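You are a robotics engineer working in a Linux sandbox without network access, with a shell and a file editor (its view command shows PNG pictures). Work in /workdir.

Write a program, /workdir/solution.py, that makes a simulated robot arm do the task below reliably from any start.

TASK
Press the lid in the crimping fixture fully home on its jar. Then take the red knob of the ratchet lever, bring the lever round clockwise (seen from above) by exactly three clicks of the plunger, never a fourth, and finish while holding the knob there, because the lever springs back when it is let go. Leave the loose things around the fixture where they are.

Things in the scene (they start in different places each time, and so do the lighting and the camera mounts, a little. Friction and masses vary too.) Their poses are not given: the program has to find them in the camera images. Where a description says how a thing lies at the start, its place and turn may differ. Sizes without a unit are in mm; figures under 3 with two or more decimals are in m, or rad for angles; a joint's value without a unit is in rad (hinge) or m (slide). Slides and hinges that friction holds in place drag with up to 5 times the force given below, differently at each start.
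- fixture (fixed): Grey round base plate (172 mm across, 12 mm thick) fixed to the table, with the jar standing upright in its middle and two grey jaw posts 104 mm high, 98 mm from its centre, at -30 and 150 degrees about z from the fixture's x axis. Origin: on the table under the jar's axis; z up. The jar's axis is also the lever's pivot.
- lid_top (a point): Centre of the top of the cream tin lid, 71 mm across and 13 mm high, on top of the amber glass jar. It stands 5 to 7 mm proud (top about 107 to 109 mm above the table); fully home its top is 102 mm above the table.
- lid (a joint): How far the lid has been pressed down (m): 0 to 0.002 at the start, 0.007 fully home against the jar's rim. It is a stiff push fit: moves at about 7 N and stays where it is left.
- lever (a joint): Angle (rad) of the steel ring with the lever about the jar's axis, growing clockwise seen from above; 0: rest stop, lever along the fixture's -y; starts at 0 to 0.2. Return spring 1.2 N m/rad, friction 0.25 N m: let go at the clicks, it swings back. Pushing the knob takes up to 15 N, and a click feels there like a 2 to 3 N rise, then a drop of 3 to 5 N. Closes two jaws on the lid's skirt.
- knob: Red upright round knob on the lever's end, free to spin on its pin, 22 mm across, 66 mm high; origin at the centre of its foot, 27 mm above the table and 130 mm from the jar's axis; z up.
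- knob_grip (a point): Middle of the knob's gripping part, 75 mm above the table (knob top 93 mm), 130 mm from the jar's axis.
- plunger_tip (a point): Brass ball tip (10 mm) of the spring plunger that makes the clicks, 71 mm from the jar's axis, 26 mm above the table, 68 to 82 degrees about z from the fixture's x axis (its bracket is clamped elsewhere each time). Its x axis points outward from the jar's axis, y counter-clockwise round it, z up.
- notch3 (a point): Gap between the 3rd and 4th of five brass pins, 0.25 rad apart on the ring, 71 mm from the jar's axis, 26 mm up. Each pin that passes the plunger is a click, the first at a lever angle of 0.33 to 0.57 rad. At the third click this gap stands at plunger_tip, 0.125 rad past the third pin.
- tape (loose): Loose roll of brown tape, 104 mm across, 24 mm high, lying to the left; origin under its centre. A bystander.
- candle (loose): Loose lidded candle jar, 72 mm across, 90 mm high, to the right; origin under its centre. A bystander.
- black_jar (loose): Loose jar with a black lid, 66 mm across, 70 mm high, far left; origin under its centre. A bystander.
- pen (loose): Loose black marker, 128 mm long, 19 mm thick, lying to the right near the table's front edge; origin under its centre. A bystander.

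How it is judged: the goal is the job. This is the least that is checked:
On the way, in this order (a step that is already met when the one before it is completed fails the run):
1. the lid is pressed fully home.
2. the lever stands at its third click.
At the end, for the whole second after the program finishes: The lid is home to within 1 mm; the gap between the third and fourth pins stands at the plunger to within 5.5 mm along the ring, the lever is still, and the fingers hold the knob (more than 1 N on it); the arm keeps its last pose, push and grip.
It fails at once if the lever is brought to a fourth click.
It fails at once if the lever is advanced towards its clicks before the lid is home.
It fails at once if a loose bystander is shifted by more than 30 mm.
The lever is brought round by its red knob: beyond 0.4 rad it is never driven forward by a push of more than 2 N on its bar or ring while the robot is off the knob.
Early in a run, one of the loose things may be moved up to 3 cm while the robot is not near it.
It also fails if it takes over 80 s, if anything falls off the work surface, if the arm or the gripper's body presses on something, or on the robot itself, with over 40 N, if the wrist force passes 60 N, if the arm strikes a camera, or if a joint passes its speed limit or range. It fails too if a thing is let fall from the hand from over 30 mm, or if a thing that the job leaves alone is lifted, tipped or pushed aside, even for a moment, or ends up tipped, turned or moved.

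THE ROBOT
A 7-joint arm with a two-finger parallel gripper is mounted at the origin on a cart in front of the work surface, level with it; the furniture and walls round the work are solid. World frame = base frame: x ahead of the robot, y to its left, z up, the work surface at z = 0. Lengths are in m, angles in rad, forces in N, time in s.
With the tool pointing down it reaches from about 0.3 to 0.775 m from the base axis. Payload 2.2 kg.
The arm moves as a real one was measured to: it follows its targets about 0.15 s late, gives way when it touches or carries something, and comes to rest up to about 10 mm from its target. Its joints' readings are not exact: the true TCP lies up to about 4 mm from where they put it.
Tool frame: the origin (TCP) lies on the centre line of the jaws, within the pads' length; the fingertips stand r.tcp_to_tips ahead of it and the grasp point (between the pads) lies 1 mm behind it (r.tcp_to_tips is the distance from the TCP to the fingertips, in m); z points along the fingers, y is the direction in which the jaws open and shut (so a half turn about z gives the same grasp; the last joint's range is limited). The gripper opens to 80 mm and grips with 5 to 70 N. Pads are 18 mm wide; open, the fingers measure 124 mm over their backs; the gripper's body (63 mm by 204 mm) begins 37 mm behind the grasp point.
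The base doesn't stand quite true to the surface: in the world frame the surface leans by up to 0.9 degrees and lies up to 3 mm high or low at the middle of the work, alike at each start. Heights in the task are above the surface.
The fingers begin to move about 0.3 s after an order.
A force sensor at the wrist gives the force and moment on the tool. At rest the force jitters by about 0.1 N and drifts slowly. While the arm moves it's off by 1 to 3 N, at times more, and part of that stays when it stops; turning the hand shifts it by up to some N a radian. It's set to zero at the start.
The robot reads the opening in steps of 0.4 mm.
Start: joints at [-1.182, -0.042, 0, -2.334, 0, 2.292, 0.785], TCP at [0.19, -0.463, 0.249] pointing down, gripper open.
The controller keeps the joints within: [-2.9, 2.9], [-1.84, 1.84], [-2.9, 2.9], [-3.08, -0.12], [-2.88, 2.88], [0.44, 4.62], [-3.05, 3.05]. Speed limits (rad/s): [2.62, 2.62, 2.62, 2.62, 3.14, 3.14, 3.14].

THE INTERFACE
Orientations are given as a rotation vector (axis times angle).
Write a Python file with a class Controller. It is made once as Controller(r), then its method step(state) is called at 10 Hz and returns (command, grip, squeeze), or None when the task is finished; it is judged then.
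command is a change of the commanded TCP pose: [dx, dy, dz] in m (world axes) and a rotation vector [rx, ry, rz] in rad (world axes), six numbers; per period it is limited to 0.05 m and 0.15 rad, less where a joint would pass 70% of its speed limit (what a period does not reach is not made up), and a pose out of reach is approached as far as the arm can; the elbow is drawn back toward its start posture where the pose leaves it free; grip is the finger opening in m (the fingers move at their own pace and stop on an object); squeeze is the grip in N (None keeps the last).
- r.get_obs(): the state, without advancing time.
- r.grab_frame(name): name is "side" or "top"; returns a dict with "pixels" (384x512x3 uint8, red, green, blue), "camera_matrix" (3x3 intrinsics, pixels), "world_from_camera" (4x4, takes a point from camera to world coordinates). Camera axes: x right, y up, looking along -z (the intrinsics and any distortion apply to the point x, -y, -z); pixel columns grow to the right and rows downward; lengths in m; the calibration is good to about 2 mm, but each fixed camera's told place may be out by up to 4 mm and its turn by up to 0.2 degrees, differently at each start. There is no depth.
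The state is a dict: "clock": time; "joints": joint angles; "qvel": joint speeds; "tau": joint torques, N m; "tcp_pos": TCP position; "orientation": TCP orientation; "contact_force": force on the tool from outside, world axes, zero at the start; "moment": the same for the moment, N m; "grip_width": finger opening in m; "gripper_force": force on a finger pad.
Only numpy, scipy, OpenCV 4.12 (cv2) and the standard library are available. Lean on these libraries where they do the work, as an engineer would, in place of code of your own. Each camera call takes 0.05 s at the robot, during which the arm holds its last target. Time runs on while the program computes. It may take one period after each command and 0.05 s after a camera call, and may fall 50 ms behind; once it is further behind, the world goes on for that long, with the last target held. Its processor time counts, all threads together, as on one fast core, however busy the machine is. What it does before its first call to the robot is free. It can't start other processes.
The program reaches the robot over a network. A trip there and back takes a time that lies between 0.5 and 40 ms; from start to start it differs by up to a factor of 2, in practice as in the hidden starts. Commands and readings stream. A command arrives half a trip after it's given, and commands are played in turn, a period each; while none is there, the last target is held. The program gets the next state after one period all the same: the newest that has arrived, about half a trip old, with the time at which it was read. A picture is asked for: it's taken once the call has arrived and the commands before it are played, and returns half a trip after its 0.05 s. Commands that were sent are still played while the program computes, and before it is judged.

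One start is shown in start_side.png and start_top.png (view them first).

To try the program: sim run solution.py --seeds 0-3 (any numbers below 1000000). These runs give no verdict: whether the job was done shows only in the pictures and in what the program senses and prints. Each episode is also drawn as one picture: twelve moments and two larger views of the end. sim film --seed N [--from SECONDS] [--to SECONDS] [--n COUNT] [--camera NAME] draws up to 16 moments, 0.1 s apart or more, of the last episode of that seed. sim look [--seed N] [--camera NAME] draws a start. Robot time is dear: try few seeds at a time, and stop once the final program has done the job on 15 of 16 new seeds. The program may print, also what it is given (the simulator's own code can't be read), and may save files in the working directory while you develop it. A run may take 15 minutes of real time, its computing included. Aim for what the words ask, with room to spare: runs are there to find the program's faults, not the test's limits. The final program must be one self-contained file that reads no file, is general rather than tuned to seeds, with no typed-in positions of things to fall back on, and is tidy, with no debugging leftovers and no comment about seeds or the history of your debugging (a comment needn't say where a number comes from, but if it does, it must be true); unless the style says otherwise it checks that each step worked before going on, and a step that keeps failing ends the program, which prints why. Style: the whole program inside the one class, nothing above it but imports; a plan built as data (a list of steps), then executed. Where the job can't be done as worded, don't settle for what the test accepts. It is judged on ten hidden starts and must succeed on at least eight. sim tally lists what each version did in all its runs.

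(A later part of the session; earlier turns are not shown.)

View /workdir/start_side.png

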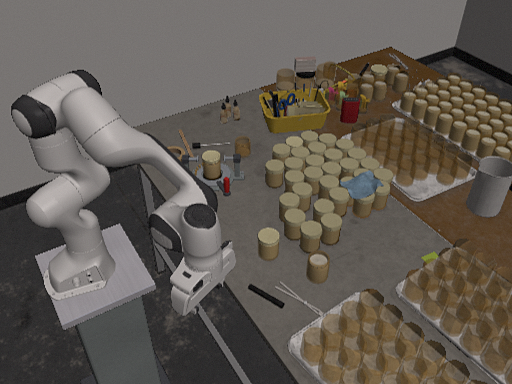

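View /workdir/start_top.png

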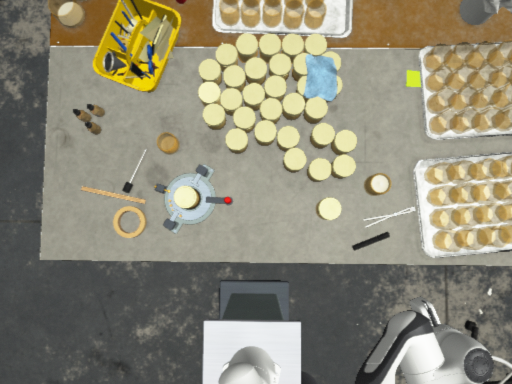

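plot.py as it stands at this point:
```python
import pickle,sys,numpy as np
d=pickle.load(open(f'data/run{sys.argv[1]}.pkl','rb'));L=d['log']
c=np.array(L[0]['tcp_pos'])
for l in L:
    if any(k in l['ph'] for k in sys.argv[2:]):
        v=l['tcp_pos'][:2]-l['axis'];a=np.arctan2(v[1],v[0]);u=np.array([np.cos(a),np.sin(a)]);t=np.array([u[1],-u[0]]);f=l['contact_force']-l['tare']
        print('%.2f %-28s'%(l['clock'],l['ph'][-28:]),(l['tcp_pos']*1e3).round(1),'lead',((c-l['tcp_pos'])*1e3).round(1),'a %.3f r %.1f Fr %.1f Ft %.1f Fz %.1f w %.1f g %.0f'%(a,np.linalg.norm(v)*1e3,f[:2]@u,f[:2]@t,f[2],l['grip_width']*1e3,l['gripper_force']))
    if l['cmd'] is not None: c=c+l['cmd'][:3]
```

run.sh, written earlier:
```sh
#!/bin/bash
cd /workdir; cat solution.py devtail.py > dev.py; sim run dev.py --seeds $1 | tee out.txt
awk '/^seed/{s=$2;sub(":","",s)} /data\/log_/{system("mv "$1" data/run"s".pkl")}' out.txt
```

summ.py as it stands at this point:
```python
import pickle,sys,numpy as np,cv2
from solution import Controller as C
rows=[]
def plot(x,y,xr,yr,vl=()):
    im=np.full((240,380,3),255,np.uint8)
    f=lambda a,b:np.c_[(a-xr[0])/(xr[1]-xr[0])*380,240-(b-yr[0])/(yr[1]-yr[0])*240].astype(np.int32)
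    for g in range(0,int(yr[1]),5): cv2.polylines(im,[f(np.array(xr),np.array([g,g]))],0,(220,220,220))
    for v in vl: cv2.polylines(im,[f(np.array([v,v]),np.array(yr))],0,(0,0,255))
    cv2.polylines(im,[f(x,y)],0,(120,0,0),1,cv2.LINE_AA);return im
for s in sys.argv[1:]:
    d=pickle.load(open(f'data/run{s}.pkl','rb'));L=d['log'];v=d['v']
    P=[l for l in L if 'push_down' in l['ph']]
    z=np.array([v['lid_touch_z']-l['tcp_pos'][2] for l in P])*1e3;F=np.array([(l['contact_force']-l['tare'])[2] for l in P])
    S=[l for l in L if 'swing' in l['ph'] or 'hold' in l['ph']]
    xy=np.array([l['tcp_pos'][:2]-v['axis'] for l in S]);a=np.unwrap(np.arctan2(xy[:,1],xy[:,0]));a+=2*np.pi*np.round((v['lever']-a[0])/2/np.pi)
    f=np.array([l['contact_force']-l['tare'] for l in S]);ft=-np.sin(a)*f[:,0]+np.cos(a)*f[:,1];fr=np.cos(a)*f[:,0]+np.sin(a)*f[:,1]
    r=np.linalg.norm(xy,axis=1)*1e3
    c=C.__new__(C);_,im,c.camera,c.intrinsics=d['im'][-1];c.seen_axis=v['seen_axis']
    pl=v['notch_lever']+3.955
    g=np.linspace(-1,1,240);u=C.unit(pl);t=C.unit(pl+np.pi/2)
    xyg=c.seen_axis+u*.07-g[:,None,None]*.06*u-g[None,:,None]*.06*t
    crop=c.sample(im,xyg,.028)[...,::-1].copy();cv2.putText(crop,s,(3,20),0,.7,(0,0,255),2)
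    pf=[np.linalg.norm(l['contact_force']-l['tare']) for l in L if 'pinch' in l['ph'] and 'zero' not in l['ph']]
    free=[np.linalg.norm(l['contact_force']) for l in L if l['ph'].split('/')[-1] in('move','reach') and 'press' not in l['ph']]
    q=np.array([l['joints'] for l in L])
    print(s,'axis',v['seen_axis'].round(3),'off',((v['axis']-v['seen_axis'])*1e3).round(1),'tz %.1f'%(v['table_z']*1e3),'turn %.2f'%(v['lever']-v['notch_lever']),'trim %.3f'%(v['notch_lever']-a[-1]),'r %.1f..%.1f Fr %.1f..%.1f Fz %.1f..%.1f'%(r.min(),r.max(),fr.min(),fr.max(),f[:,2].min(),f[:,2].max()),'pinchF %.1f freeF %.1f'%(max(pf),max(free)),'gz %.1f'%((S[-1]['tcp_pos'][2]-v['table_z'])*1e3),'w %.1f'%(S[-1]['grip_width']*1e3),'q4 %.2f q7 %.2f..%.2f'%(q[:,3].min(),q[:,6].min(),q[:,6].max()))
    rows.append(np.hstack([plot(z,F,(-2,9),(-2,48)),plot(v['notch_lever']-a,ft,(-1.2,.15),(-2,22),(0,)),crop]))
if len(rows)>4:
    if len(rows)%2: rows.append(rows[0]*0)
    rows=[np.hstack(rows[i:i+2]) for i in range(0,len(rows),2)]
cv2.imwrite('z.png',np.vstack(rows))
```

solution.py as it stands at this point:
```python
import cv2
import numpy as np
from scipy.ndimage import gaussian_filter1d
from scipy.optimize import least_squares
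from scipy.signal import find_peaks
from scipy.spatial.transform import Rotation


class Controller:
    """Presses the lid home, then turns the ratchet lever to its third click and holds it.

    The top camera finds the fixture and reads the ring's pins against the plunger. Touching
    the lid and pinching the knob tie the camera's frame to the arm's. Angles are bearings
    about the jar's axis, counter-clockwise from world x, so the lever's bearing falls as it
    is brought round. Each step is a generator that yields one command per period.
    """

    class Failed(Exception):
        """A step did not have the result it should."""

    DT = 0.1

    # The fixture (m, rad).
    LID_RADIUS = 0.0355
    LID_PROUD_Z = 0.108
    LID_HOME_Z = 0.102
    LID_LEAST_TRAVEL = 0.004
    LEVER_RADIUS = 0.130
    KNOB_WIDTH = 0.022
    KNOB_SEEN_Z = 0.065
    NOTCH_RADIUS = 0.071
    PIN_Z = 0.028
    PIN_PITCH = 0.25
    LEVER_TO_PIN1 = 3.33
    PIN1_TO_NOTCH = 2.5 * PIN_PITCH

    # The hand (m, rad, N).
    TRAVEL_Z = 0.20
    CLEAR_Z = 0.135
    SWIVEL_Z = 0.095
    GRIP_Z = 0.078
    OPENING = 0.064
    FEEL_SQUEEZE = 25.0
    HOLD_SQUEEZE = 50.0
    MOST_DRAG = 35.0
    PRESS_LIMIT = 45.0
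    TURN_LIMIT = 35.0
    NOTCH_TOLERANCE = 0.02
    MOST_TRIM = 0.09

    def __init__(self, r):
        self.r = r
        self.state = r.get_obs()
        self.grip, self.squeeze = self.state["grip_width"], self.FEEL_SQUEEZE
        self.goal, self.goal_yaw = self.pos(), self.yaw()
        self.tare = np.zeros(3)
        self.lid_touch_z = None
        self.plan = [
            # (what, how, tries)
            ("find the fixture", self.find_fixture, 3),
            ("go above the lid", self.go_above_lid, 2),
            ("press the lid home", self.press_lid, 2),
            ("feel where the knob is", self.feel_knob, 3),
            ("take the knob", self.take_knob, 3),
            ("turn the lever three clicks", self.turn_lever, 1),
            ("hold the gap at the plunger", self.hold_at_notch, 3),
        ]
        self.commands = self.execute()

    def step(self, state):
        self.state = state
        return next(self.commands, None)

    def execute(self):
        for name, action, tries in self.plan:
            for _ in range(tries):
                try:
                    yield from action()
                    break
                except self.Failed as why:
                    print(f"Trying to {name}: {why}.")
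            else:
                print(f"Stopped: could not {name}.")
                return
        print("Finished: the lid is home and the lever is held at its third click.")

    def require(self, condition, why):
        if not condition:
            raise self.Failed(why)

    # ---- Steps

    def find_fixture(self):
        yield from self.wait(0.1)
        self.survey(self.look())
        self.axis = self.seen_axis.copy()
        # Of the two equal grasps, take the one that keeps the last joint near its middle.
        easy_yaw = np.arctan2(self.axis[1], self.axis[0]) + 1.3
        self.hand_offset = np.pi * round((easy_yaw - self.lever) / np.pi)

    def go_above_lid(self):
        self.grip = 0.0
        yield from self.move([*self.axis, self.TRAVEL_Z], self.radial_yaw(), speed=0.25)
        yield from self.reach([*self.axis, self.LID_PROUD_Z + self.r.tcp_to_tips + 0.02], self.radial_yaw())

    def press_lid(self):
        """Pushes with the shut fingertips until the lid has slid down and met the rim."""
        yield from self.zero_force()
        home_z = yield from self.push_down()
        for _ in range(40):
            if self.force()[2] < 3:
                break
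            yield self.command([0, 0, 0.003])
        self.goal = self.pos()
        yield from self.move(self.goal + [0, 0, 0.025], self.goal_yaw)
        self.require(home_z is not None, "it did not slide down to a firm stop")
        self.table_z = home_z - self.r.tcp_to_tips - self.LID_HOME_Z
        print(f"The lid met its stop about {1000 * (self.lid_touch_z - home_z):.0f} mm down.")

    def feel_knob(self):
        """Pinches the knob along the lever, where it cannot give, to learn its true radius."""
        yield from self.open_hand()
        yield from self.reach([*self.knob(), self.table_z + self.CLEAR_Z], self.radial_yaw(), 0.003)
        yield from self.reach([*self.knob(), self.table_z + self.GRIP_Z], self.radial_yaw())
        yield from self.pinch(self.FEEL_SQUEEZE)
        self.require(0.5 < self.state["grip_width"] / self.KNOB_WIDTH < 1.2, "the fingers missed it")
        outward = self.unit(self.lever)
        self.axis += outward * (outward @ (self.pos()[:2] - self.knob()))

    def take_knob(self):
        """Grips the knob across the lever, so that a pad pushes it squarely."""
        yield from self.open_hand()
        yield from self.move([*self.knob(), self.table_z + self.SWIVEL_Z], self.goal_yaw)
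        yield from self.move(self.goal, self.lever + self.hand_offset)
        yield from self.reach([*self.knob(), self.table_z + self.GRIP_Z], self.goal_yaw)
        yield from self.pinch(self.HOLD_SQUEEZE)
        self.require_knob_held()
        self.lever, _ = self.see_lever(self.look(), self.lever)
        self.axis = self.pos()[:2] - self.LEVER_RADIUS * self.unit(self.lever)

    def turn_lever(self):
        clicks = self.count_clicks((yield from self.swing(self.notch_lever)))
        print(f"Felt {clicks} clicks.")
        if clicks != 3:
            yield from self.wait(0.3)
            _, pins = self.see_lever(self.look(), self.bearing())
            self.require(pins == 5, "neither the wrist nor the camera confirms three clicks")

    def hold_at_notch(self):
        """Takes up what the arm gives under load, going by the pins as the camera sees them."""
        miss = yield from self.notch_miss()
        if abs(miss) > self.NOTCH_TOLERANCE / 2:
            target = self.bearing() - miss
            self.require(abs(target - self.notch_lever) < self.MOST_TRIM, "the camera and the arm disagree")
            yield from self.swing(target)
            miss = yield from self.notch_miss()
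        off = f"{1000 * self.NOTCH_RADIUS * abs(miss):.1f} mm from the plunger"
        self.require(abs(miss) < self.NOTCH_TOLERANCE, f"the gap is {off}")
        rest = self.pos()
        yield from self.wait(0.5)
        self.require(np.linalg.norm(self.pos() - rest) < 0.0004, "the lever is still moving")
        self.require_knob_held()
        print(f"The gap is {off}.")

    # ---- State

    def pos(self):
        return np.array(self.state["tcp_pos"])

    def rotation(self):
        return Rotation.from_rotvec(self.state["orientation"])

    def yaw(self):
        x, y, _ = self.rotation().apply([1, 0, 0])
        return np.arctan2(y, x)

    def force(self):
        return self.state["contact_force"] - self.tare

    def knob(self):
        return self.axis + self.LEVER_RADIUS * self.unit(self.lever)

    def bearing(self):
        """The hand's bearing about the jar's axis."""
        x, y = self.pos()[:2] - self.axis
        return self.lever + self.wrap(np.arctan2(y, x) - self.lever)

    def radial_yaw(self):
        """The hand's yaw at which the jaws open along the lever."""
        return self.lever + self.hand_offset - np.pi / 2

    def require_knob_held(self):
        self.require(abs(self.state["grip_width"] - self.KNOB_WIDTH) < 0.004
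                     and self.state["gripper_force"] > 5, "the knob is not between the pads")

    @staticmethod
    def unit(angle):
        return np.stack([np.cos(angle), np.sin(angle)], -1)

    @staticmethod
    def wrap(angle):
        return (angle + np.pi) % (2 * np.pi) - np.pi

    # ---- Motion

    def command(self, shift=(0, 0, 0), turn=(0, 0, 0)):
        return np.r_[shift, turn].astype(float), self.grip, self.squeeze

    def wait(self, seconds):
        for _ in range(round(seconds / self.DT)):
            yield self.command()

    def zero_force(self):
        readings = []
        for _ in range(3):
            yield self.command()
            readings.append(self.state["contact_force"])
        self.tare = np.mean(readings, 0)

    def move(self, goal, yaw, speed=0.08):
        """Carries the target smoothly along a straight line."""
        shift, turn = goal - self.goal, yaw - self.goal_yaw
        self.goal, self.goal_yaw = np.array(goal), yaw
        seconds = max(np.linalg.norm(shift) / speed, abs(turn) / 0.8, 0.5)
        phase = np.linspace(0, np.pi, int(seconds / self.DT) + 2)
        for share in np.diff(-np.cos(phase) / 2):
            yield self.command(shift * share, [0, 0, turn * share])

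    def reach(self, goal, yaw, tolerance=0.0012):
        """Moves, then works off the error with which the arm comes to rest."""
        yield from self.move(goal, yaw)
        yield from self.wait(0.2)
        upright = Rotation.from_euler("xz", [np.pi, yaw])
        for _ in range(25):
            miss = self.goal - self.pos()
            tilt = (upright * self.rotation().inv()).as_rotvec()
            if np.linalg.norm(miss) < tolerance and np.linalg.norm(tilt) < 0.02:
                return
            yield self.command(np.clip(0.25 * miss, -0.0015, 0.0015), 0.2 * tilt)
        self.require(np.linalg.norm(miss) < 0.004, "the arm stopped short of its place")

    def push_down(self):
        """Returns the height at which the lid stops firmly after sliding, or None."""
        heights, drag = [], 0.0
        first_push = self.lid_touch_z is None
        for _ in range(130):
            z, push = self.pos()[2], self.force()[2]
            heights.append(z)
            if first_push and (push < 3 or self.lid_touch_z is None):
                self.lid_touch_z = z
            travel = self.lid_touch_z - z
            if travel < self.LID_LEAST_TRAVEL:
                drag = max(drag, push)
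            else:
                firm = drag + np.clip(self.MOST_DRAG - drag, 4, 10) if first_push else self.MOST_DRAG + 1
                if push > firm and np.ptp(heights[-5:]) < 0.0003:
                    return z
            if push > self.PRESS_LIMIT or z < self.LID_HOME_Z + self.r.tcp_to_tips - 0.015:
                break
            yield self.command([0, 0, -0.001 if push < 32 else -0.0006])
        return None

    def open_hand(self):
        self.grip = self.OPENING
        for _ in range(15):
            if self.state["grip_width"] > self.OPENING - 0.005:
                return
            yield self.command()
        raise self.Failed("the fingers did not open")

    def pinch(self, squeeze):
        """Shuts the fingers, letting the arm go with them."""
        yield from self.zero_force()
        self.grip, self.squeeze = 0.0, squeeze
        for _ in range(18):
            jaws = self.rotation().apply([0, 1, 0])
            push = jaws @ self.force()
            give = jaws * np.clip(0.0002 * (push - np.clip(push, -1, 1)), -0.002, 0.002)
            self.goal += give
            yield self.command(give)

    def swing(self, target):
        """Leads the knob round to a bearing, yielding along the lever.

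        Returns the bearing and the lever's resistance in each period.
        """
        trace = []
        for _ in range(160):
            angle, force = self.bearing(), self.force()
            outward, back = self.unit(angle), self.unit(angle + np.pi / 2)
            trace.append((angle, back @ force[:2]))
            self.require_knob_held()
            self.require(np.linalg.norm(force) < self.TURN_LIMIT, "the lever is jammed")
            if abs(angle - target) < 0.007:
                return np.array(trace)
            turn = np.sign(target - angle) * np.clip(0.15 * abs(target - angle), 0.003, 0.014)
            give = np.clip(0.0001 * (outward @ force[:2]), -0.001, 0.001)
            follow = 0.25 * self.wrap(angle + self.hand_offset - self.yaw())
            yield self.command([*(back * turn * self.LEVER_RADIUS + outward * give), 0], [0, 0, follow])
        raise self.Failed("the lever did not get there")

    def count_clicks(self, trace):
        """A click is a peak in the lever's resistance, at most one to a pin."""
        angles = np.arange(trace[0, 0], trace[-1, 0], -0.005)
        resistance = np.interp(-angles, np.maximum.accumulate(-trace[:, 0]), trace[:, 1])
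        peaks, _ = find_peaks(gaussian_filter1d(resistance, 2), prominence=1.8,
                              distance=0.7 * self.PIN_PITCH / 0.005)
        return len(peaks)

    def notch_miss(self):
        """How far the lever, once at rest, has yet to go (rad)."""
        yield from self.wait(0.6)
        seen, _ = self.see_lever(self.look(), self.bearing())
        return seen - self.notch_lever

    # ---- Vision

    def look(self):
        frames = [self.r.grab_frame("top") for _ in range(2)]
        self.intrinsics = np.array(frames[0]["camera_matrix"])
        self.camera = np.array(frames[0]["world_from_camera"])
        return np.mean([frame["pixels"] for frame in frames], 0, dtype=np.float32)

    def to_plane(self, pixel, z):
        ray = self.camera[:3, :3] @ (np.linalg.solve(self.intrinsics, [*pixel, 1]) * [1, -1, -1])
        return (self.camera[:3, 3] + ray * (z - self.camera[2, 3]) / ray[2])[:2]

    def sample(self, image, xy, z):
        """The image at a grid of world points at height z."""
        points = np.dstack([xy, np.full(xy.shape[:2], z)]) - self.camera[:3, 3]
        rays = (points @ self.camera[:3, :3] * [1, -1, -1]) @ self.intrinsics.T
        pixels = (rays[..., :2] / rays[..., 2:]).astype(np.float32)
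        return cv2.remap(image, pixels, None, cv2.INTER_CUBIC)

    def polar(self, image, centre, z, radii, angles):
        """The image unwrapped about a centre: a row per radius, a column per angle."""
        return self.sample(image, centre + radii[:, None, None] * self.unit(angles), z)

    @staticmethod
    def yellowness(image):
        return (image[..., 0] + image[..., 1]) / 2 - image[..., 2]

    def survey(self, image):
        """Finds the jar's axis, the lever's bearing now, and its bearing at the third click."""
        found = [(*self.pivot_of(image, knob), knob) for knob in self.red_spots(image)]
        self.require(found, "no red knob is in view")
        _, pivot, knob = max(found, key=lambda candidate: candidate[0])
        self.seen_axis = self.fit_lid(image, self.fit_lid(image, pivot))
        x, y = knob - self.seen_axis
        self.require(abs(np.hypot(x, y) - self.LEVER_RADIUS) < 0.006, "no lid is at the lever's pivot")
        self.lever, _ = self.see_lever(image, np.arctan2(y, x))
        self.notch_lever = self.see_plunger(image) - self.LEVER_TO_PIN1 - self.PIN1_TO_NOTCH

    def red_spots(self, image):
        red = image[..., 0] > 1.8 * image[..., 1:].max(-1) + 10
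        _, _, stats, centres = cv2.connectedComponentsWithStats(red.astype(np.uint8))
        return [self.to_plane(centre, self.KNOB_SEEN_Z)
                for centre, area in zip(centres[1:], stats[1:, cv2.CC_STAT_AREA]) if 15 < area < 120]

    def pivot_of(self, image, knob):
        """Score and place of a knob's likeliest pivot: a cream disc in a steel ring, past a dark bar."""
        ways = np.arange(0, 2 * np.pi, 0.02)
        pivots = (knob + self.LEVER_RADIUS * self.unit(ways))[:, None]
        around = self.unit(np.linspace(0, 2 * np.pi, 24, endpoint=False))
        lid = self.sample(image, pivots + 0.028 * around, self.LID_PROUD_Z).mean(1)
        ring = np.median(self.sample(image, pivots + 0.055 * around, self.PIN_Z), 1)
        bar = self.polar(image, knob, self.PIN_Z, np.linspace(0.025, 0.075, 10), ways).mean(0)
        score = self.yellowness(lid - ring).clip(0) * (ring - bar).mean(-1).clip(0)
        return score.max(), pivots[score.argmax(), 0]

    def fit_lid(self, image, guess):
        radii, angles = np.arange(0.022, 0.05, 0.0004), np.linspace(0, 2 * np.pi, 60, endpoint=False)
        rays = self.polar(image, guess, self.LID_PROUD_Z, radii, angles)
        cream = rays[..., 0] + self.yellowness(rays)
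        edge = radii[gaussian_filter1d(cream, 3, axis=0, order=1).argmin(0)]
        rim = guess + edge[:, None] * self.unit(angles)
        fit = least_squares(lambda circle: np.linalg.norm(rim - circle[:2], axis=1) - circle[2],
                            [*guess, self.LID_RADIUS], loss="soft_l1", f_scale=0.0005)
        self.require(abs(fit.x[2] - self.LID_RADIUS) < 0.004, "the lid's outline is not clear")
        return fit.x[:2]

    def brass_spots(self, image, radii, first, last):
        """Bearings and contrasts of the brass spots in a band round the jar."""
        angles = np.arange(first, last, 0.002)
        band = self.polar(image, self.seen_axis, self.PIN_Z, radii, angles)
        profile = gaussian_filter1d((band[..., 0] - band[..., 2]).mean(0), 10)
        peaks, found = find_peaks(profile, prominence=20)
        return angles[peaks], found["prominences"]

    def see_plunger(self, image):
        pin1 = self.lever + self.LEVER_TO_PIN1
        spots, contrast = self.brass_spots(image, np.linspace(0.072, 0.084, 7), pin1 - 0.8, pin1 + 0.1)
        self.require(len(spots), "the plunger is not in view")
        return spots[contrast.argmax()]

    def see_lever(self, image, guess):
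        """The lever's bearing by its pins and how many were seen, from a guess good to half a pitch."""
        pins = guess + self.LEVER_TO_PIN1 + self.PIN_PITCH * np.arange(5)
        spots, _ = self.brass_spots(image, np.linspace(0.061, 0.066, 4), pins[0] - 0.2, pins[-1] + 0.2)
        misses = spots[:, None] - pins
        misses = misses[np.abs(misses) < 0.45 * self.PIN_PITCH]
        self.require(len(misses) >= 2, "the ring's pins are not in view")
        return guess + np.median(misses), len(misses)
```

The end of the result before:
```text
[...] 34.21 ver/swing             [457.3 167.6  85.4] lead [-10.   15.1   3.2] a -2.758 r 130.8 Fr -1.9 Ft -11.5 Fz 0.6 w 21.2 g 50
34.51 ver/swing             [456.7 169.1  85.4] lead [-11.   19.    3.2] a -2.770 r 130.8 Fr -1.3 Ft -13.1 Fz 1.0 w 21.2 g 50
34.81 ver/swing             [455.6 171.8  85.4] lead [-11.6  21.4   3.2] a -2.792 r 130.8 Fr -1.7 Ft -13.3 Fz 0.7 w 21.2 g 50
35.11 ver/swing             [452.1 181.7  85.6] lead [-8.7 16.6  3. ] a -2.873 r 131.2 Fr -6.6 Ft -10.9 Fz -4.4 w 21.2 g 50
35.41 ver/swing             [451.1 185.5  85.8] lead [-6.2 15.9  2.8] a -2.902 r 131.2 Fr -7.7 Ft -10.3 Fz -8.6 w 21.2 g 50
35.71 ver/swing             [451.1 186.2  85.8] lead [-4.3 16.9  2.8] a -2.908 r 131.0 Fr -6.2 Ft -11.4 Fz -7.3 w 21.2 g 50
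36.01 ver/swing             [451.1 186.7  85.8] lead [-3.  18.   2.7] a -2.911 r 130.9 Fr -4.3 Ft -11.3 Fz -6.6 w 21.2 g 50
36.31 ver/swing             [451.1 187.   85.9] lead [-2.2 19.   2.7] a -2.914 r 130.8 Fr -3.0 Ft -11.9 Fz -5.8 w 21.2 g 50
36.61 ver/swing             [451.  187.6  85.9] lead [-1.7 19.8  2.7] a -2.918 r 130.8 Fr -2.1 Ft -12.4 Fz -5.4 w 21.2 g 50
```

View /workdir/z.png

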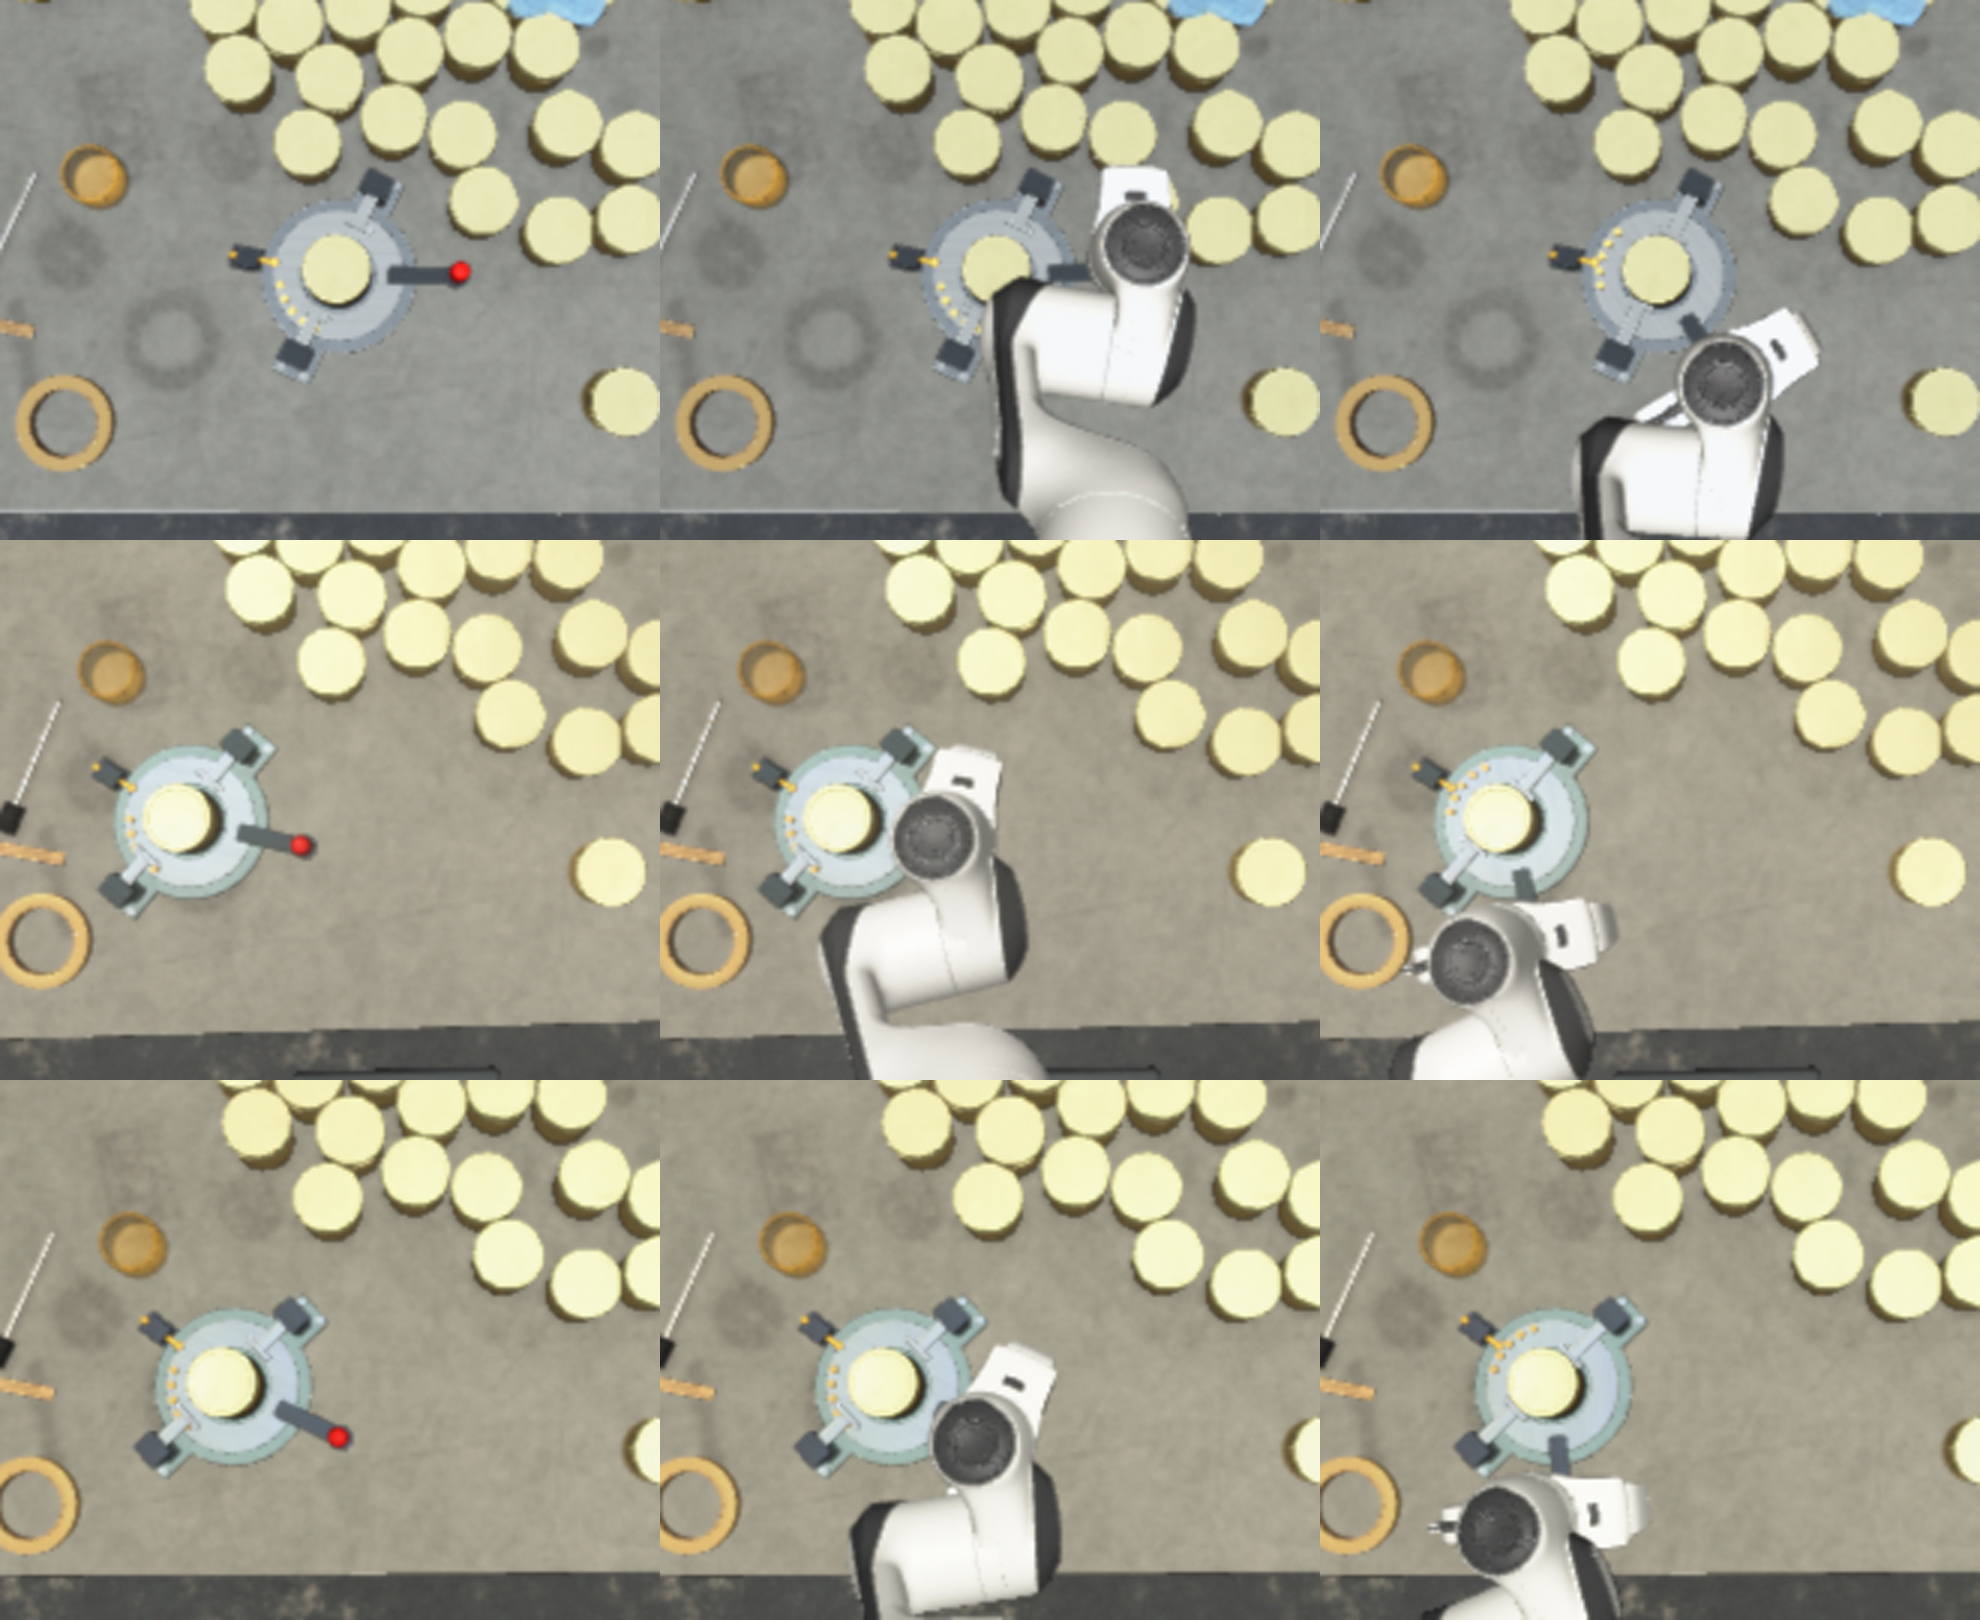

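```bash
cd /workdir; python3 - <<'E'
s=open('solution.py').read()
def rep(a,b):
    global s
    assert s.count(a)==1,a
    s=s.replace(a,b)
def between(a,b,new):
    rep(s[s.index(a):s.index(b)],new)
rep("    SWIVEL_Z = 0.095\n    GRIP_Z = 0.078\n    OPENING = 0.064\n","    GRIP_Z = 0.079\n    OPENING = 0.048\n")
rep("    PIN1_TO_NOTCH = 2.5 * PIN_PITCH\n","    PIN1_TO_NOTCH = 2.5 * PIN_PITCH\n    CANDLE_Z = 0.090\n")
rep("    MOST_DRAG = 35.0\n","    BUMP_LIMIT = 8.0\n    MOST_DRAG = 35.0\n")
rep("""        self.survey(self.look())
""","""        image = self.look()
        self.survey(image)
        self.skew = self.roomiest_skew(image)
""")
between("    def feel_knob","    def turn_lever",'''    def feel_knob(self):
        """Pinches the knob along the lever, where it cannot give, to learn its true radius."""
        yield from self.straddle_knob(self.radial_yaw())
        yield from self.pinch(self.FEEL_SQUEEZE)
        self.require(0.5 < self.state["grip_width"] / self.KNOB_WIDTH < 1.2, "the fingers missed it")
        outward = self.unit(self.lever)
        self.axis += outward * (outward @ (self.pos()[:2] - self.knob()))

    def take_knob(self):
        """Grips the knob across the lever, so that a pad pushes it squarely."""
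        yield from self.straddle_knob(self.lever + self.hand_offset + self.skew)
        yield from self.pinch(self.HOLD_SQUEEZE)
        self.require_knob_held()
        self.lever, _ = self.see_lever(self.look(), self.lever)
        self.axis = self.pos()[:2] - self.LEVER_RADIUS * self.unit(self.lever)

''')
between("    def reach(","    def push_down",'''    def settle(self, goal, tolerance=0.0012):
        """Creeps to a place by the measured pose, so working off the arm's sag and friction."""
        upright = Rotation.from_euler("xz", [np.pi, self.goal_yaw])
        yield from self.zero_force()
        for _ in range(50):
            self.goal = self.pos()
            miss = goal - self.goal
            tilt = (upright * self.rotation().inv()).as_rotvec()
            self.require(self.force()[2] < self.BUMP_LIMIT, "the hand came down on something")
            if np.linalg.norm(miss) < tolerance and np.linalg.norm(tilt) < 0.02:
                return
            yield self.command(np.clip(0.2 * miss, -0.0025, 0.0025), 0.2 * tilt)
        self.require(np.linalg.norm(miss) < 0.004, "the arm stopped short of its place")

    def straddle_knob(self, yaw):
        """Turns the open hand well above the knob and its neighbours, then lowers it round the knob."""
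        yield from self.open_hand()
        clear_z = self.table_z + self.CLEAR_Z
        yield from self.move([*self.goal[:2], clear_z], self.goal_yaw)
        yield from self.move([*self.knob(), clear_z], yaw)
        yield from self.settle([*self.knob(), self.table_z + self.GRIP_Z])

''')
rep("""        yield from self.reach([*self.axis, self.LID_PROUD_Z + self.r.tcp_to_tips + 0.02], self.radial_yaw())
""","""        above = [*self.axis, self.LID_PROUD_Z + self.r.tcp_to_tips + 0.02]
        yield from self.move(above, self.goal_yaw)
        yield from self.settle(above, tolerance=0.002)
""")
rep("follow = 0.25 * self.wrap(angle + self.hand_offset - self.yaw())","follow = np.clip(0.25 * self.wrap(angle + self.hand_offset - self.yaw()), -0.035, 0.035)")
rep("""        seen, _ = self.see_lever(self.look(), self.bearing())
""","""        seen, pins = self.see_lever(self.look(), self.bearing())
        self.require(pins, "the ring's pins are not in view")
""")
rep("""        self.lever, _ = self.see_lever(image, np.arctan2(y, x))
""","""        self.lever, pins = self.see_lever(image, np.arctan2(y, x))
        self.require(pins, "the ring's pins are not in view")
""")
rep('''        """The lever's bearing by its pins and how many were seen, from a guess good to half a pitch."""
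''','''        """Refines a guess at the lever's bearing, good to half a pitch, by the ring's pins.

        Also returns how many pins it went by: none if they are hidden, and then the guess stands.
        """
''')
rep("""        self.require(len(misses) >= 2, "the ring's pins are not in view")
        return guess + np.median(misses), len(misses)
""","""        return (guess + np.median(misses), len(misses)) if len(misses) >= 2 else (guess, 0)
""")
rep("    def red_spots(",'''    def roomiest_skew(self, image):
        """The least turn of the jaws from square that keeps the fingers off the cream-lidded jars."""
        lid = self.sample(image, self.seen_axis[None, None], self.LID_PROUD_Z)[0, 0]
        cream = (image[..., 1] > 0.85 * lid[1]) & (self.yellowness(image) > 0.5 * self.yellowness(lid))
        knob = self.seen_axis + self.LEVER_RADIUS * self.unit(self.lever)
        reach, spread = np.linspace(0.02, 0.05, 11), np.linspace(-0.35, 0.35, 9)

        def crowding(skew):
            fingers = self.lever + skew + np.r_[spread - np.pi / 2, spread + np.pi / 2]
            return (self.polar(cream.astype(np.float32), knob, self.CANDLE_Z, reach, fingers) > 0.5).sum()

        return min([0.0, -0.35, 0.35, -0.7, 0.7], key=crowding)

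    def red_spots(''')
open('solution.py','w').write(s)
E
python3 - <<'E'
import pickle,numpy as np,glob
from solution import Controller as C
for f in sorted(glob.glob('/workdir/data/run*.pkl')):
    c=C.__new__(C);_,im,c.camera,c.intrinsics=pickle.load(open(f,'rb'))['im'][0];im=im.astype(np.float32);c.survey(im);print(f[14:],c.roomiest_skew(im),end='; ')
E
sed -i "s/in('move','reach')/in('move','settle')/" summ.py
./run.sh 103 | grep -v -e data/ -e drawn; python3 summ.py 103;  python3 plot.py 103 feel take | cut -c1-6,14-200 | awk 'NR%2'
```

```text
run0.pkl 0.0; run1.pkl 0.0; run100.pkl 0.0; run101.pkl 0.0; run102.pkl 0.0; run103.pkl 0.35; run104.pkl 0.0; run105.pkl 0.0; run106.pkl 0.0; run107.pkl 0.0; run2.pkl 0.0; run3.pkl 0.0; run4.pkl 0.0; seed 103: ran (41.91 s)
  peaks (forces smoothed over 0.04 s; joint_speed as a share of its limit): {'wrist_N': 25.3, 'joint_speed': 0.36}
  printed:
    The lid met its stop about 7 mm down.
    Felt 3 clicks.
    The gap is 0.2 mm from the plunger.
    Finished: the lid is home and the lever is held at its third click.
1 run
103 axis [0.601 0.03 ] off [ 2.9 -8.1] tz 4.1 turn 0.97 trim 0.017 r 130.0..130.8 Fr -3.8..-0.3 Fz 2.9..7.9 pinchF 9.4 freeF 3.7 gz 79.6 w 20.8 q4 -2.52 q7 -1.27..0.95
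11.40 raddle_knob/open_hand [609.9  29.6 138.1] lead [-4.1  2.4  8. ] a -0.074 r 8.9 Fr 0.1 Ft -1.1 Fz 0.3 w 0.4 g 0
11.60 raddle_knob/open_hand [609.5  29.7 143.4] lead [-3.7  2.3  2.7] a -0.065 r 8.5 Fr -0.2 Ft -0.3 Fz 0.1 w 0.4 g 0
11.80 raddle_knob/open_hand [609.2  29.6 143.3] lead [-3.4  2.4  2.8] a -0.080 r 8.1 Fr -0.1 Ft -0.4 Fz 0.1 w 6.8 g 0
12.00 raddle_knob/open_hand [609.2  29.6 143.3] lead [-3.4  2.4  2.8] a -0.081 r 8.1 Fr 0.0 Ft 0.1 Fz 0.0 w 26.1 g 0
12.20 ob/straddle_knob/move [609.1  29.6 143.3] lead [-3.4  2.4  2.9] a -0.081 r 8.1 Fr -0.1 Ft -0.3 Fz 0.1 w 45.4 g 0
12.40 ob/straddle_knob/move [609.2  29.6 143.3] lead [-3.4  2.4  2.5] a -0.080 r 8.1 Fr -0.1 Ft -0.0 Fz 0.1 w 48.0 g 0
12.60 ob/straddle_knob/move [609.1  29.6 143.2] lead [-3.3  2.4  1.8] a -0.082 r 8.1 Fr -0.0 Ft -0.2 Fz -0.1 w 48.0 g 0
12.80 ob/straddle_knob/move [608.8  29.6 143. ] lead [-3.1  2.4  1.7] a -0.086 r 7.8 Fr -0.1 Ft 0.0 Fz -0.3 w 48.0 g 0
13.00 ob/straddle_knob/move [608.7  29.  142.8] lead [-3.  -1.4  1.9] a -0.155 r 7.7 Fr 0.2 Ft -0.5 Fz -0.1 w 48.0 g 0
13.20 ob/straddle_knob/move [608.8  22.8 142.6] lead [-3.3 -7.7  2.1] a -0.770 r 10.7 Fr -1.3 Ft -0.5 Fz -0.3 w 48.0 g 0
13.40 ob/straddle_knob/move [608.8   8.4 142.3] lead [ -3.6 -12.2   2.4] a -1.231 r 23.1 Fr -0.8 Ft 0.0 Fz -0.5 w 48.0 g 0
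13.60 ob/straddle_knob/move [608.5 -13.1 142.1] lead [ -3.7 -13.5   2.6] a -1.401 r 44.0 Fr -0.0 Ft -0.2 Fz -0.6 w 48.0 g 0
13.80 ob/straddle_knob/move [607.5 -37.3 142.1] lead [ -3.1 -13.    2.6] a -1.476 r 67.8 Fr -0.2 Ft -0.4 Fz -1.8 w 48.0 g 0
14.00 ob/straddle_knob/move [605.7 -60.5 142.2] lead [ -1.7 -11.1   2.5] a -1.520 r 90.8 Fr -0.8 Ft 1.2 Fz -0.2 w 48.0 g 0
14.20 ob/straddle_knob/move [603.4 -80.  142.2] lead [ 0.3 -7.5  2.5] a -1.549 r 110.2 Fr -0.2 Ft -0.1 Fz 0.3 w 48.0 g 0
14.40 ob/straddle_knob/move [602.4 -93.3 143.1] lead [ 1.1 -2.8  1.6] a -1.560 r 123.5 Fr -0.2 Ft 0.1 Fz -0.1 w 48.0 g 0
14.60 nob/settle/zero_force [602.2 -98.9 143.6] lead [1.4 1.7 1.1] a -1.562 r 129.1 Fr 0.2 Ft -0.5 Fz 0.2 w 48.0 g 0
14.80 /straddle_knob/settle [602.1 -99.1 143.7] lead [1.4 1.9 1.1] a -1.562 r 129.3 Fr -0.1 Ft 0.2 Fz -0.1 w 48.0 g 0
15.00 /straddle_knob/settle [601.7 -99.1 143.4] lead [ 0.7  1.6 -3.7] a -1.566 r 129.3 Fr 0.0 Ft -0.3 Fz -0.3 w 48.0 g 0
15.20 /straddle_knob/settle [599.5 -99.3 140.4] lead [ 2.2  1.6 -5.7] a -1.583 r 129.5 Fr -0.1 Ft 0.8 Fz 0.3 w 48.0 g 0
15.40 /straddle_knob/settle [ 597.6 -100.1  134.6] lead [ 4.2  2.3 -4.9] a -1.597 r 130.4 Fr -0.0 Ft 0.3 Fz 0.1 w 48.0 g 0
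15.60 /straddle_knob/settle [ 597.6 -100.   129.9] lead [ 5.   2.4 -5.2] a -1.598 r 130.3 Fr -0.5 Ft 1.0 Fz 0.4 w 48.0 g 0
15.80 /straddle_knob/settle [597.8 -99.7 125.1] lead [ 5.4  2.1 -5.4] a -1.596 r 129.9 Fr -0.2 Ft -0.0 Fz 0.0 w 48.0 g 0
16.00 /straddle_knob/settle [597.7 -99.5 120.3] lead [ 6.1  1.9 -5.6] a -1.597 r 129.8 Fr 0.3 Ft -0.0 Fz -0.2 w 48.0 g 0
16.20 /straddle_knob/settle [597.3 -99.3 115.8] lead [ 7.2  1.6 -6. ] a -1.600 r 129.6 Fr -0.2 Ft 0.8 Fz -0.2 w 48.0 g 0
16.40 /straddle_knob/settle [596.9 -99.1 111.3] lead [ 8.5  1.2 -6.6] a -1.603 r 129.4 Fr -0.1 Ft 0.0 Fz 0.5 w 48.0 g 0
16.60 /straddle_knob/settle [597.9 -99.3 106.4] lead [ 8.3  1.1 -6.7] a -1.595 r 129.6 Fr -0.1 Ft 0.0 Fz -0.2 w 48.0 g 0
16.80 /straddle_knob/settle [599.2 -99.5 101.2] lead [ 7.5  1.2 -6.5] a -1.585 r 129.8 Fr 0.2 Ft -0.3 Fz -0.4 w 48.0 g 0
17.00 /straddle_knob/settle [599.9 -99.7  96.2] lead [ 6.7  1.2 -6.5] a -1.579 r 129.9 Fr -0.4 Ft 1.4 Fz -0.1 w 48.0 g 0
17.20 /straddle_knob/settle [600.2 -99.7  91.2] lead [ 6.1  1.3 -6.1] a -1.577 r 130.0 Fr 0.2 Ft -0.0 Fz 0.1 w 48.0 g 0
17.40 /straddle_knob/settle [600.2 -99.7  86.9] lead [ 5.8  1.3 -4.6] a -1.577 r 130.0 Fr -0.2 Ft 0.8 Fz -0.3 w 48.0 g 0
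17.60 /straddle_knob/settle [600.2 -99.7  84.6] lead [ 5.4  1.3 -3.6] a -1.577 r 130.0 Fr 0.0 Ft 0.3 Fz 0.2 w 48.0 g 0
17.80 /straddle_knob/settle [600.2 -99.8  83.9] lead [ 5.   1.3 -3.4] a -1.577 r 130.0 Fr -0.4 Ft 0.3 Fz -0.2 w 48.0 g 0
18.00 ob/pinch/zero_force   [600.2 -99.7  83.6] lead [ 4.9  1.2 -3.2] a -1.578 r 130.0 Fr -0.1 Ft 0.3 Fz 0.2 w 48.0 g 0
18.20 ob/pinch              [600.2 -99.7  83.4] lead [ 4.9  1.2 -3.1] a -1.578 r 129.9 Fr 0.0 Ft -0.0 Fz -0.1 w 48.0 g 0
18.40 ob/pinch              [600.2 -99.7  83.4] lead [ 4.9  1.2 -3.1] a -1.578 r 129.9 Fr -0.1 Ft -0.1 Fz -0.2 w 48.0 g 0
18.60 ob/pinch              [600.2 -99.6  83.4] lead [ 4.8  1.2 -3.1] a -1.577 r 129.9 Fr 0.1 Ft -0.1 Fz 0.1 w 42.0 g 0
18.80 ob/pinch              [ 599.9 -107.4   83.5] lead [ 5.2  8.4 -3.1] a -1.580 r 137.6 Fr 9.4 Ft -0.6 Fz -0.3 w 22.3 g 5
19.00 ob/pinch              [ 599.9 -108.2   83.4] lead [ 5.1  6.6 -3. ] a -1.579 r 138.4 Fr 4.9 Ft 0.1 Fz 0.8 w 21.2 g 25
19.20 ob/pinch              [ 599.9 -108.2   83.4] lead [ 5.1  5.2 -3. ] a -1.579 r 138.5 Fr 3.8 Ft -0.3 Fz 0.7 w 21.2 g 25
19.40 ob/pinch              [ 599.9 -108.3   83.4] lead [ 5.1  4.2 -3.1] a -1.579 r 138.5 Fr 2.8 Ft -0.4 Fz 0.7 w 21.2 g 25
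19.60 ob/pinch              [ 599.9 -108.4   83.4] lead [ 5.1  3.6 -3.1] a -1.579 r 138.6 Fr 2.5 Ft -0.5 Fz 0.7 w 21.2 g 25
19.80 ob/pinch              [ 599.8 -108.4   83.4] lead [ 5.1  3.1 -3.1] a -1.580 r 138.6 Fr 1.8 Ft -0.6 Fz 0.5 w 21.2 g 25
20.00 raddle_knob/open_hand [ 599.8 -108.4   83.4] lead [ 5.1  2.9 -3. ] a -1.579 r 130.0 Fr 1.5 Ft -0.8 Fz 0.4 w 21.2 g 25
20.20 raddle_knob/open_hand [ 599.8 -108.4   83.4] lead [ 5.1  2.8 -3.1] a -1.579 r 130.0 Fr 1.4 Ft -0.8 Fz 0.5 w 21.2 g 25
20.40 raddle_knob/open_hand [ 599.9 -107.7   83.3] lead [ 5.   2.1 -2.9] a -1.579 r 129.3 Fr 0.0 Ft -0.8 Fz -0.2 w 27.6 g 0
20.60 ob/straddle_knob/move [ 600.2 -106.2   83.2] lead [ 4.7  0.6 -2.9] a -1.577 r 127.7 Fr -0.1 Ft 0.0 Fz -0.1 w 45.7 g 0
20.80 ob/straddle_knob/move [ 600.2 -106.4   83.3] lead [4.7 0.8 7.5] a -1.577 r 128.0 Fr -0.6 Ft 0.1 Fz -0.2 w 48.0 g 0
21.00 ob/straddle_knob/move [ 605.8 -107.4   90.7] lead [-0.9  1.8 23.5] a -1.533 r 129.1 Fr 0.5 Ft 0.0 Fz -1.8 w 48.0 g 0
21.20 ob/straddle_knob/move [ 610.6 -108.3  115.1] lead [-5.7  2.7 17.8] a -1.497 r 130.2 Fr -0.3 Ft -0.4 Fz -0.8 w 48.0 g 0
21.40 ob/straddle_knob/move [ 610.3 -108.1  134.1] lead [-5.4  2.5  1.6] a -1.499 r 130.0 Fr 0.6 Ft 0.2 Fz 0.5 w 48.0 g 0
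21.60 ob/straddle_knob/move [ 608.2 -107.6  133.7] lead [-3.3  2.   2. ] a -1.515 r 129.4 Fr 0.1 Ft 0.2 Fz -0.3 w 48.0 g 0
21.80 ob/straddle_knob/move [ 607.8 -107.1  133.3] lead [-3.   1.4  2.4] a -1.518 r 128.9 Fr -0.5 Ft -0.2 Fz -0.2 w 48.0 g 0
22.00 ob/straddle_knob/move [ 607.7 -106.6  133.2] lead [-2.9  0.7  2.5] a -1.518 r 128.3 Fr -1.0 Ft -0.5 Fz -0.4 w 48.0 g 0
22.20 ob/straddle_knob/move [ 607.  -106.2  133.2] lead [-2.4  0.1  2.6] a -1.523 r 127.9 Fr -0.3 Ft 1.0 Fz 0.8 w 48.0 g 0
22.40 ob/straddle_knob/move [ 606.  -106.   133.2] lead [-1.5 -0.2  2.6] a -1.531 r 127.7 Fr -0.0 Ft 0.3 Fz 0.4 w 48.0 g 0
22.60 ob/straddle_knob/move [ 604.9 -105.9  133.4] lead [-0.5 -0.5  2.3] a -1.540 r 127.6 Fr -0.0 Ft -0.0 Fz 0.6 w 48.0 g 0
22.80 ob/straddle_knob/move [ 604.1 -105.9  134.4] lead [ 0.2 -0.7  1.3] a -1.546 r 127.5 Fr -0.9 Ft 0.7 Fz -0.8 w 48.0 g 0
23.00 ob/straddle_knob/move [ 603.3 -105.9  135.4] lead [ 0.9 -0.9  0.3] a -1.552 r 127.5 Fr -1.1 Ft 0.9 Fz 0.3 w 48.0 g 0
23.20 ob/straddle_knob/move [ 602.6 -106.   136.2] lead [ 1.5 -1.  -0.5] a -1.558 r 127.5 Fr -0.5 Ft 1.3 Fz -0.6 w 48.0 g 0
23.40 ob/straddle_knob/move [ 602.1 -106.   136.8] lead [ 2.  -1.1 -1.1] a -1.562 r 127.6 Fr 1.5 Ft 0.4 Fz -0.6 w 48.0 g 0
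23.60 ob/straddle_knob/move [ 601.7 -106.1  137.1] lead [ 2.3 -1.1 -1.4] a -1.564 r 127.6 Fr -0.5 Ft 0.8 Fz -0.6 w 48.0 g 0
23.80 nob/settle/zero_force [ 601.6 -106.1  137.2] lead [ 2.4 -1.1 -1.5] a -1.565 r 127.7 Fr -0.2 Ft 1.4 Fz -0.1 w 48.0 g 0
24.00 nob/settle/zero_force [ 601.6 -106.1  137.2] lead [ 2.4 -1.  -1.5] a -1.565 r 127.7 Fr 0.6 Ft 1.6 Fz -0.1 w 48.0 g 0
24.20 /straddle_knob/settle [ 601.5 -106.6  137.2] lead [ 2. -1. -4.] a -1.566 r 128.2 Fr -0.4 Ft -0.3 Fz 0.1 w 48.0 g 0
24.40 /straddle_knob/settle [ 600.4 -108.   134.3] lead [ 2.3 -0.2 -6.1] a -1.575 r 129.5 Fr 0.3 Ft -0.1 Fz -0.1 w 48.0 g 0
24.60 /straddle_knob/settle [ 598.6 -107.6  128.8] lead [ 3.8 -0.8 -5.6] a -1.589 r 129.2 Fr 0.0 Ft -0.3 Fz -0.3 w 48.0 g 0
24.80 /straddle_knob/settle [ 597.3 -107.7  124.6] lead [ 5.5 -1.  -6.4] a -1.599 r 129.3 Fr -0.3 Ft 0.3 Fz 0.2 w 48.0 g 0
25.00 /straddle_knob/settle [ 598.5 -108.5  120.1] lead [ 5.  -0.5 -6.8] a -1.590 r 130.0 Fr -0.3 Ft 0.4 Fz 0.1 w 48.0 g 0
25.20 /straddle_knob/settle [ 599.6 -109.   114.4] lead [ 4.   0.1 -6.2] a -1.581 r 130.6 Fr -0.4 Ft 0.6 Fz 0.2 w 48.0 g 0
25.40 /straddle_knob/settle [ 599.7 -109.2  109.4] lead [ 3.7  0.6 -6.1] a -1.581 r 130.8 Fr -0.4 Ft -0.1 Fz 0.3 w 48.0 g 0
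25.60 /straddle_knob/settle [ 599.3 -109.3  104.6] lead [ 3.9  1.1 -6.4] a -1.583 r 130.9 Fr -0.0 Ft -0.7 Fz 1.1 w 48.0 g 0
25.80 /straddle_knob/settle [ 599.1 -109.2   99.6] lead [ 4.1  1.2 -6.4] a -1.585 r 130.7 Fr -0.0 Ft -0.6 Fz 1.0 w 48.0 g 0
26.00 /straddle_knob/settle [ 599.  -108.8   94.7] lead [ 4.3  1.2 -6.5] a -1.586 r 130.4 Fr -1.0 Ft 0.4 Fz 0.3 w 48.0 g 0
26.20 /straddle_knob/settle [ 598.8 -108.5   89.8] lead [ 4.5  1.  -5.7] a -1.587 r 130.1 Fr -0.6 Ft 0.3 Fz 0.7 w 48.0 g 0
26.40 /straddle_knob/settle [ 598.7 -108.3   86. ] lead [ 4.9  0.8 -4.2] a -1.588 r 129.9 Fr -0.3 Ft -0.3 Fz -0.1 w 48.0 g 0
26.60 /straddle_knob/settle [ 598.6 -108.3   84.4] lead [ 5.1  0.7 -3.5] a -1.588 r 129.8 Fr -0.3 Ft -0.1 Fz 0.1 w 48.0 g 0
26.80 ob/pinch/zero_force   [ 598.6 -108.3   83.9] lead [ 5.2  0.7 -3.3] a -1.589 r 129.9 Fr -0.1 Ft 0.2 Fz -0.1 w 48.0 g 0
27.00 ob/pinch              [ 598.6 -108.3   83.7] lead [ 5.2  0.7 -3.2] a -1.589 r 129.9 Fr 0.0 Ft 0.0 Fz 0.1 w 48.0 g 0
27.20 ob/pinch              [ 598.6 -108.3   83.7] lead [ 5.2  0.7 -3.1] a -1.589 r 129.8 Fr 0.2 Ft 0.0 Fz -0.0 w 48.0 g 0
27.40 ob/pinch              [ 598.6 -108.2   83.6] lead [ 5.2  0.6 -3. ] a -1.589 r 129.8 Fr 0.1 Ft -0.0 Fz 0.1 w 42.0 g 0
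27.60 ob/pinch              [ 599.2 -107.9   83.7] lead [ 4.6  0.3 -3.1] a -1.584 r 129.5 Fr -1.8 Ft -2.4 Fz -2.7 w 22.3 g 2
27.80 ob/pinch              [ 599.4 -107.8   83.5] lead [ 4.8  0.3 -2.9] a -1.583 r 129.3 Fr -0.6 Ft -0.5 Fz 1.6 w 20.8 g 50
28.00 ob/pinch              [ 599.4 -107.8   83.5] lead [ 4.8  0.3 -2.9] a -1.583 r 129.3 Fr -0.1 Ft 0.2 Fz 2.4 w 20.8 g 50
28.20 ob/pinch              [ 599.4 -107.8   83.5] lead [ 4.8  0.3 -2.9] a -1.582 r 129.3 Fr -0.1 Ft 0.4 Fz 2.8 w 20.8 g 50
28.40 ob/pinch              [ 599.4 -107.8   83.5] lead [ 4.7  0.3 -2.9] a -1.582 r 129.3 Fr -0.4 Ft 0.8 Fz 3.5 w 20.8 g 50
28.60 ob/pinch              [ 599.5 -107.8   83.5] lead [ 4.7  0.3 -2.9] a -1.582 r 129.3 Fr -0.3 Ft 0.8 Fz 3.5 w 20.8 g 50
```

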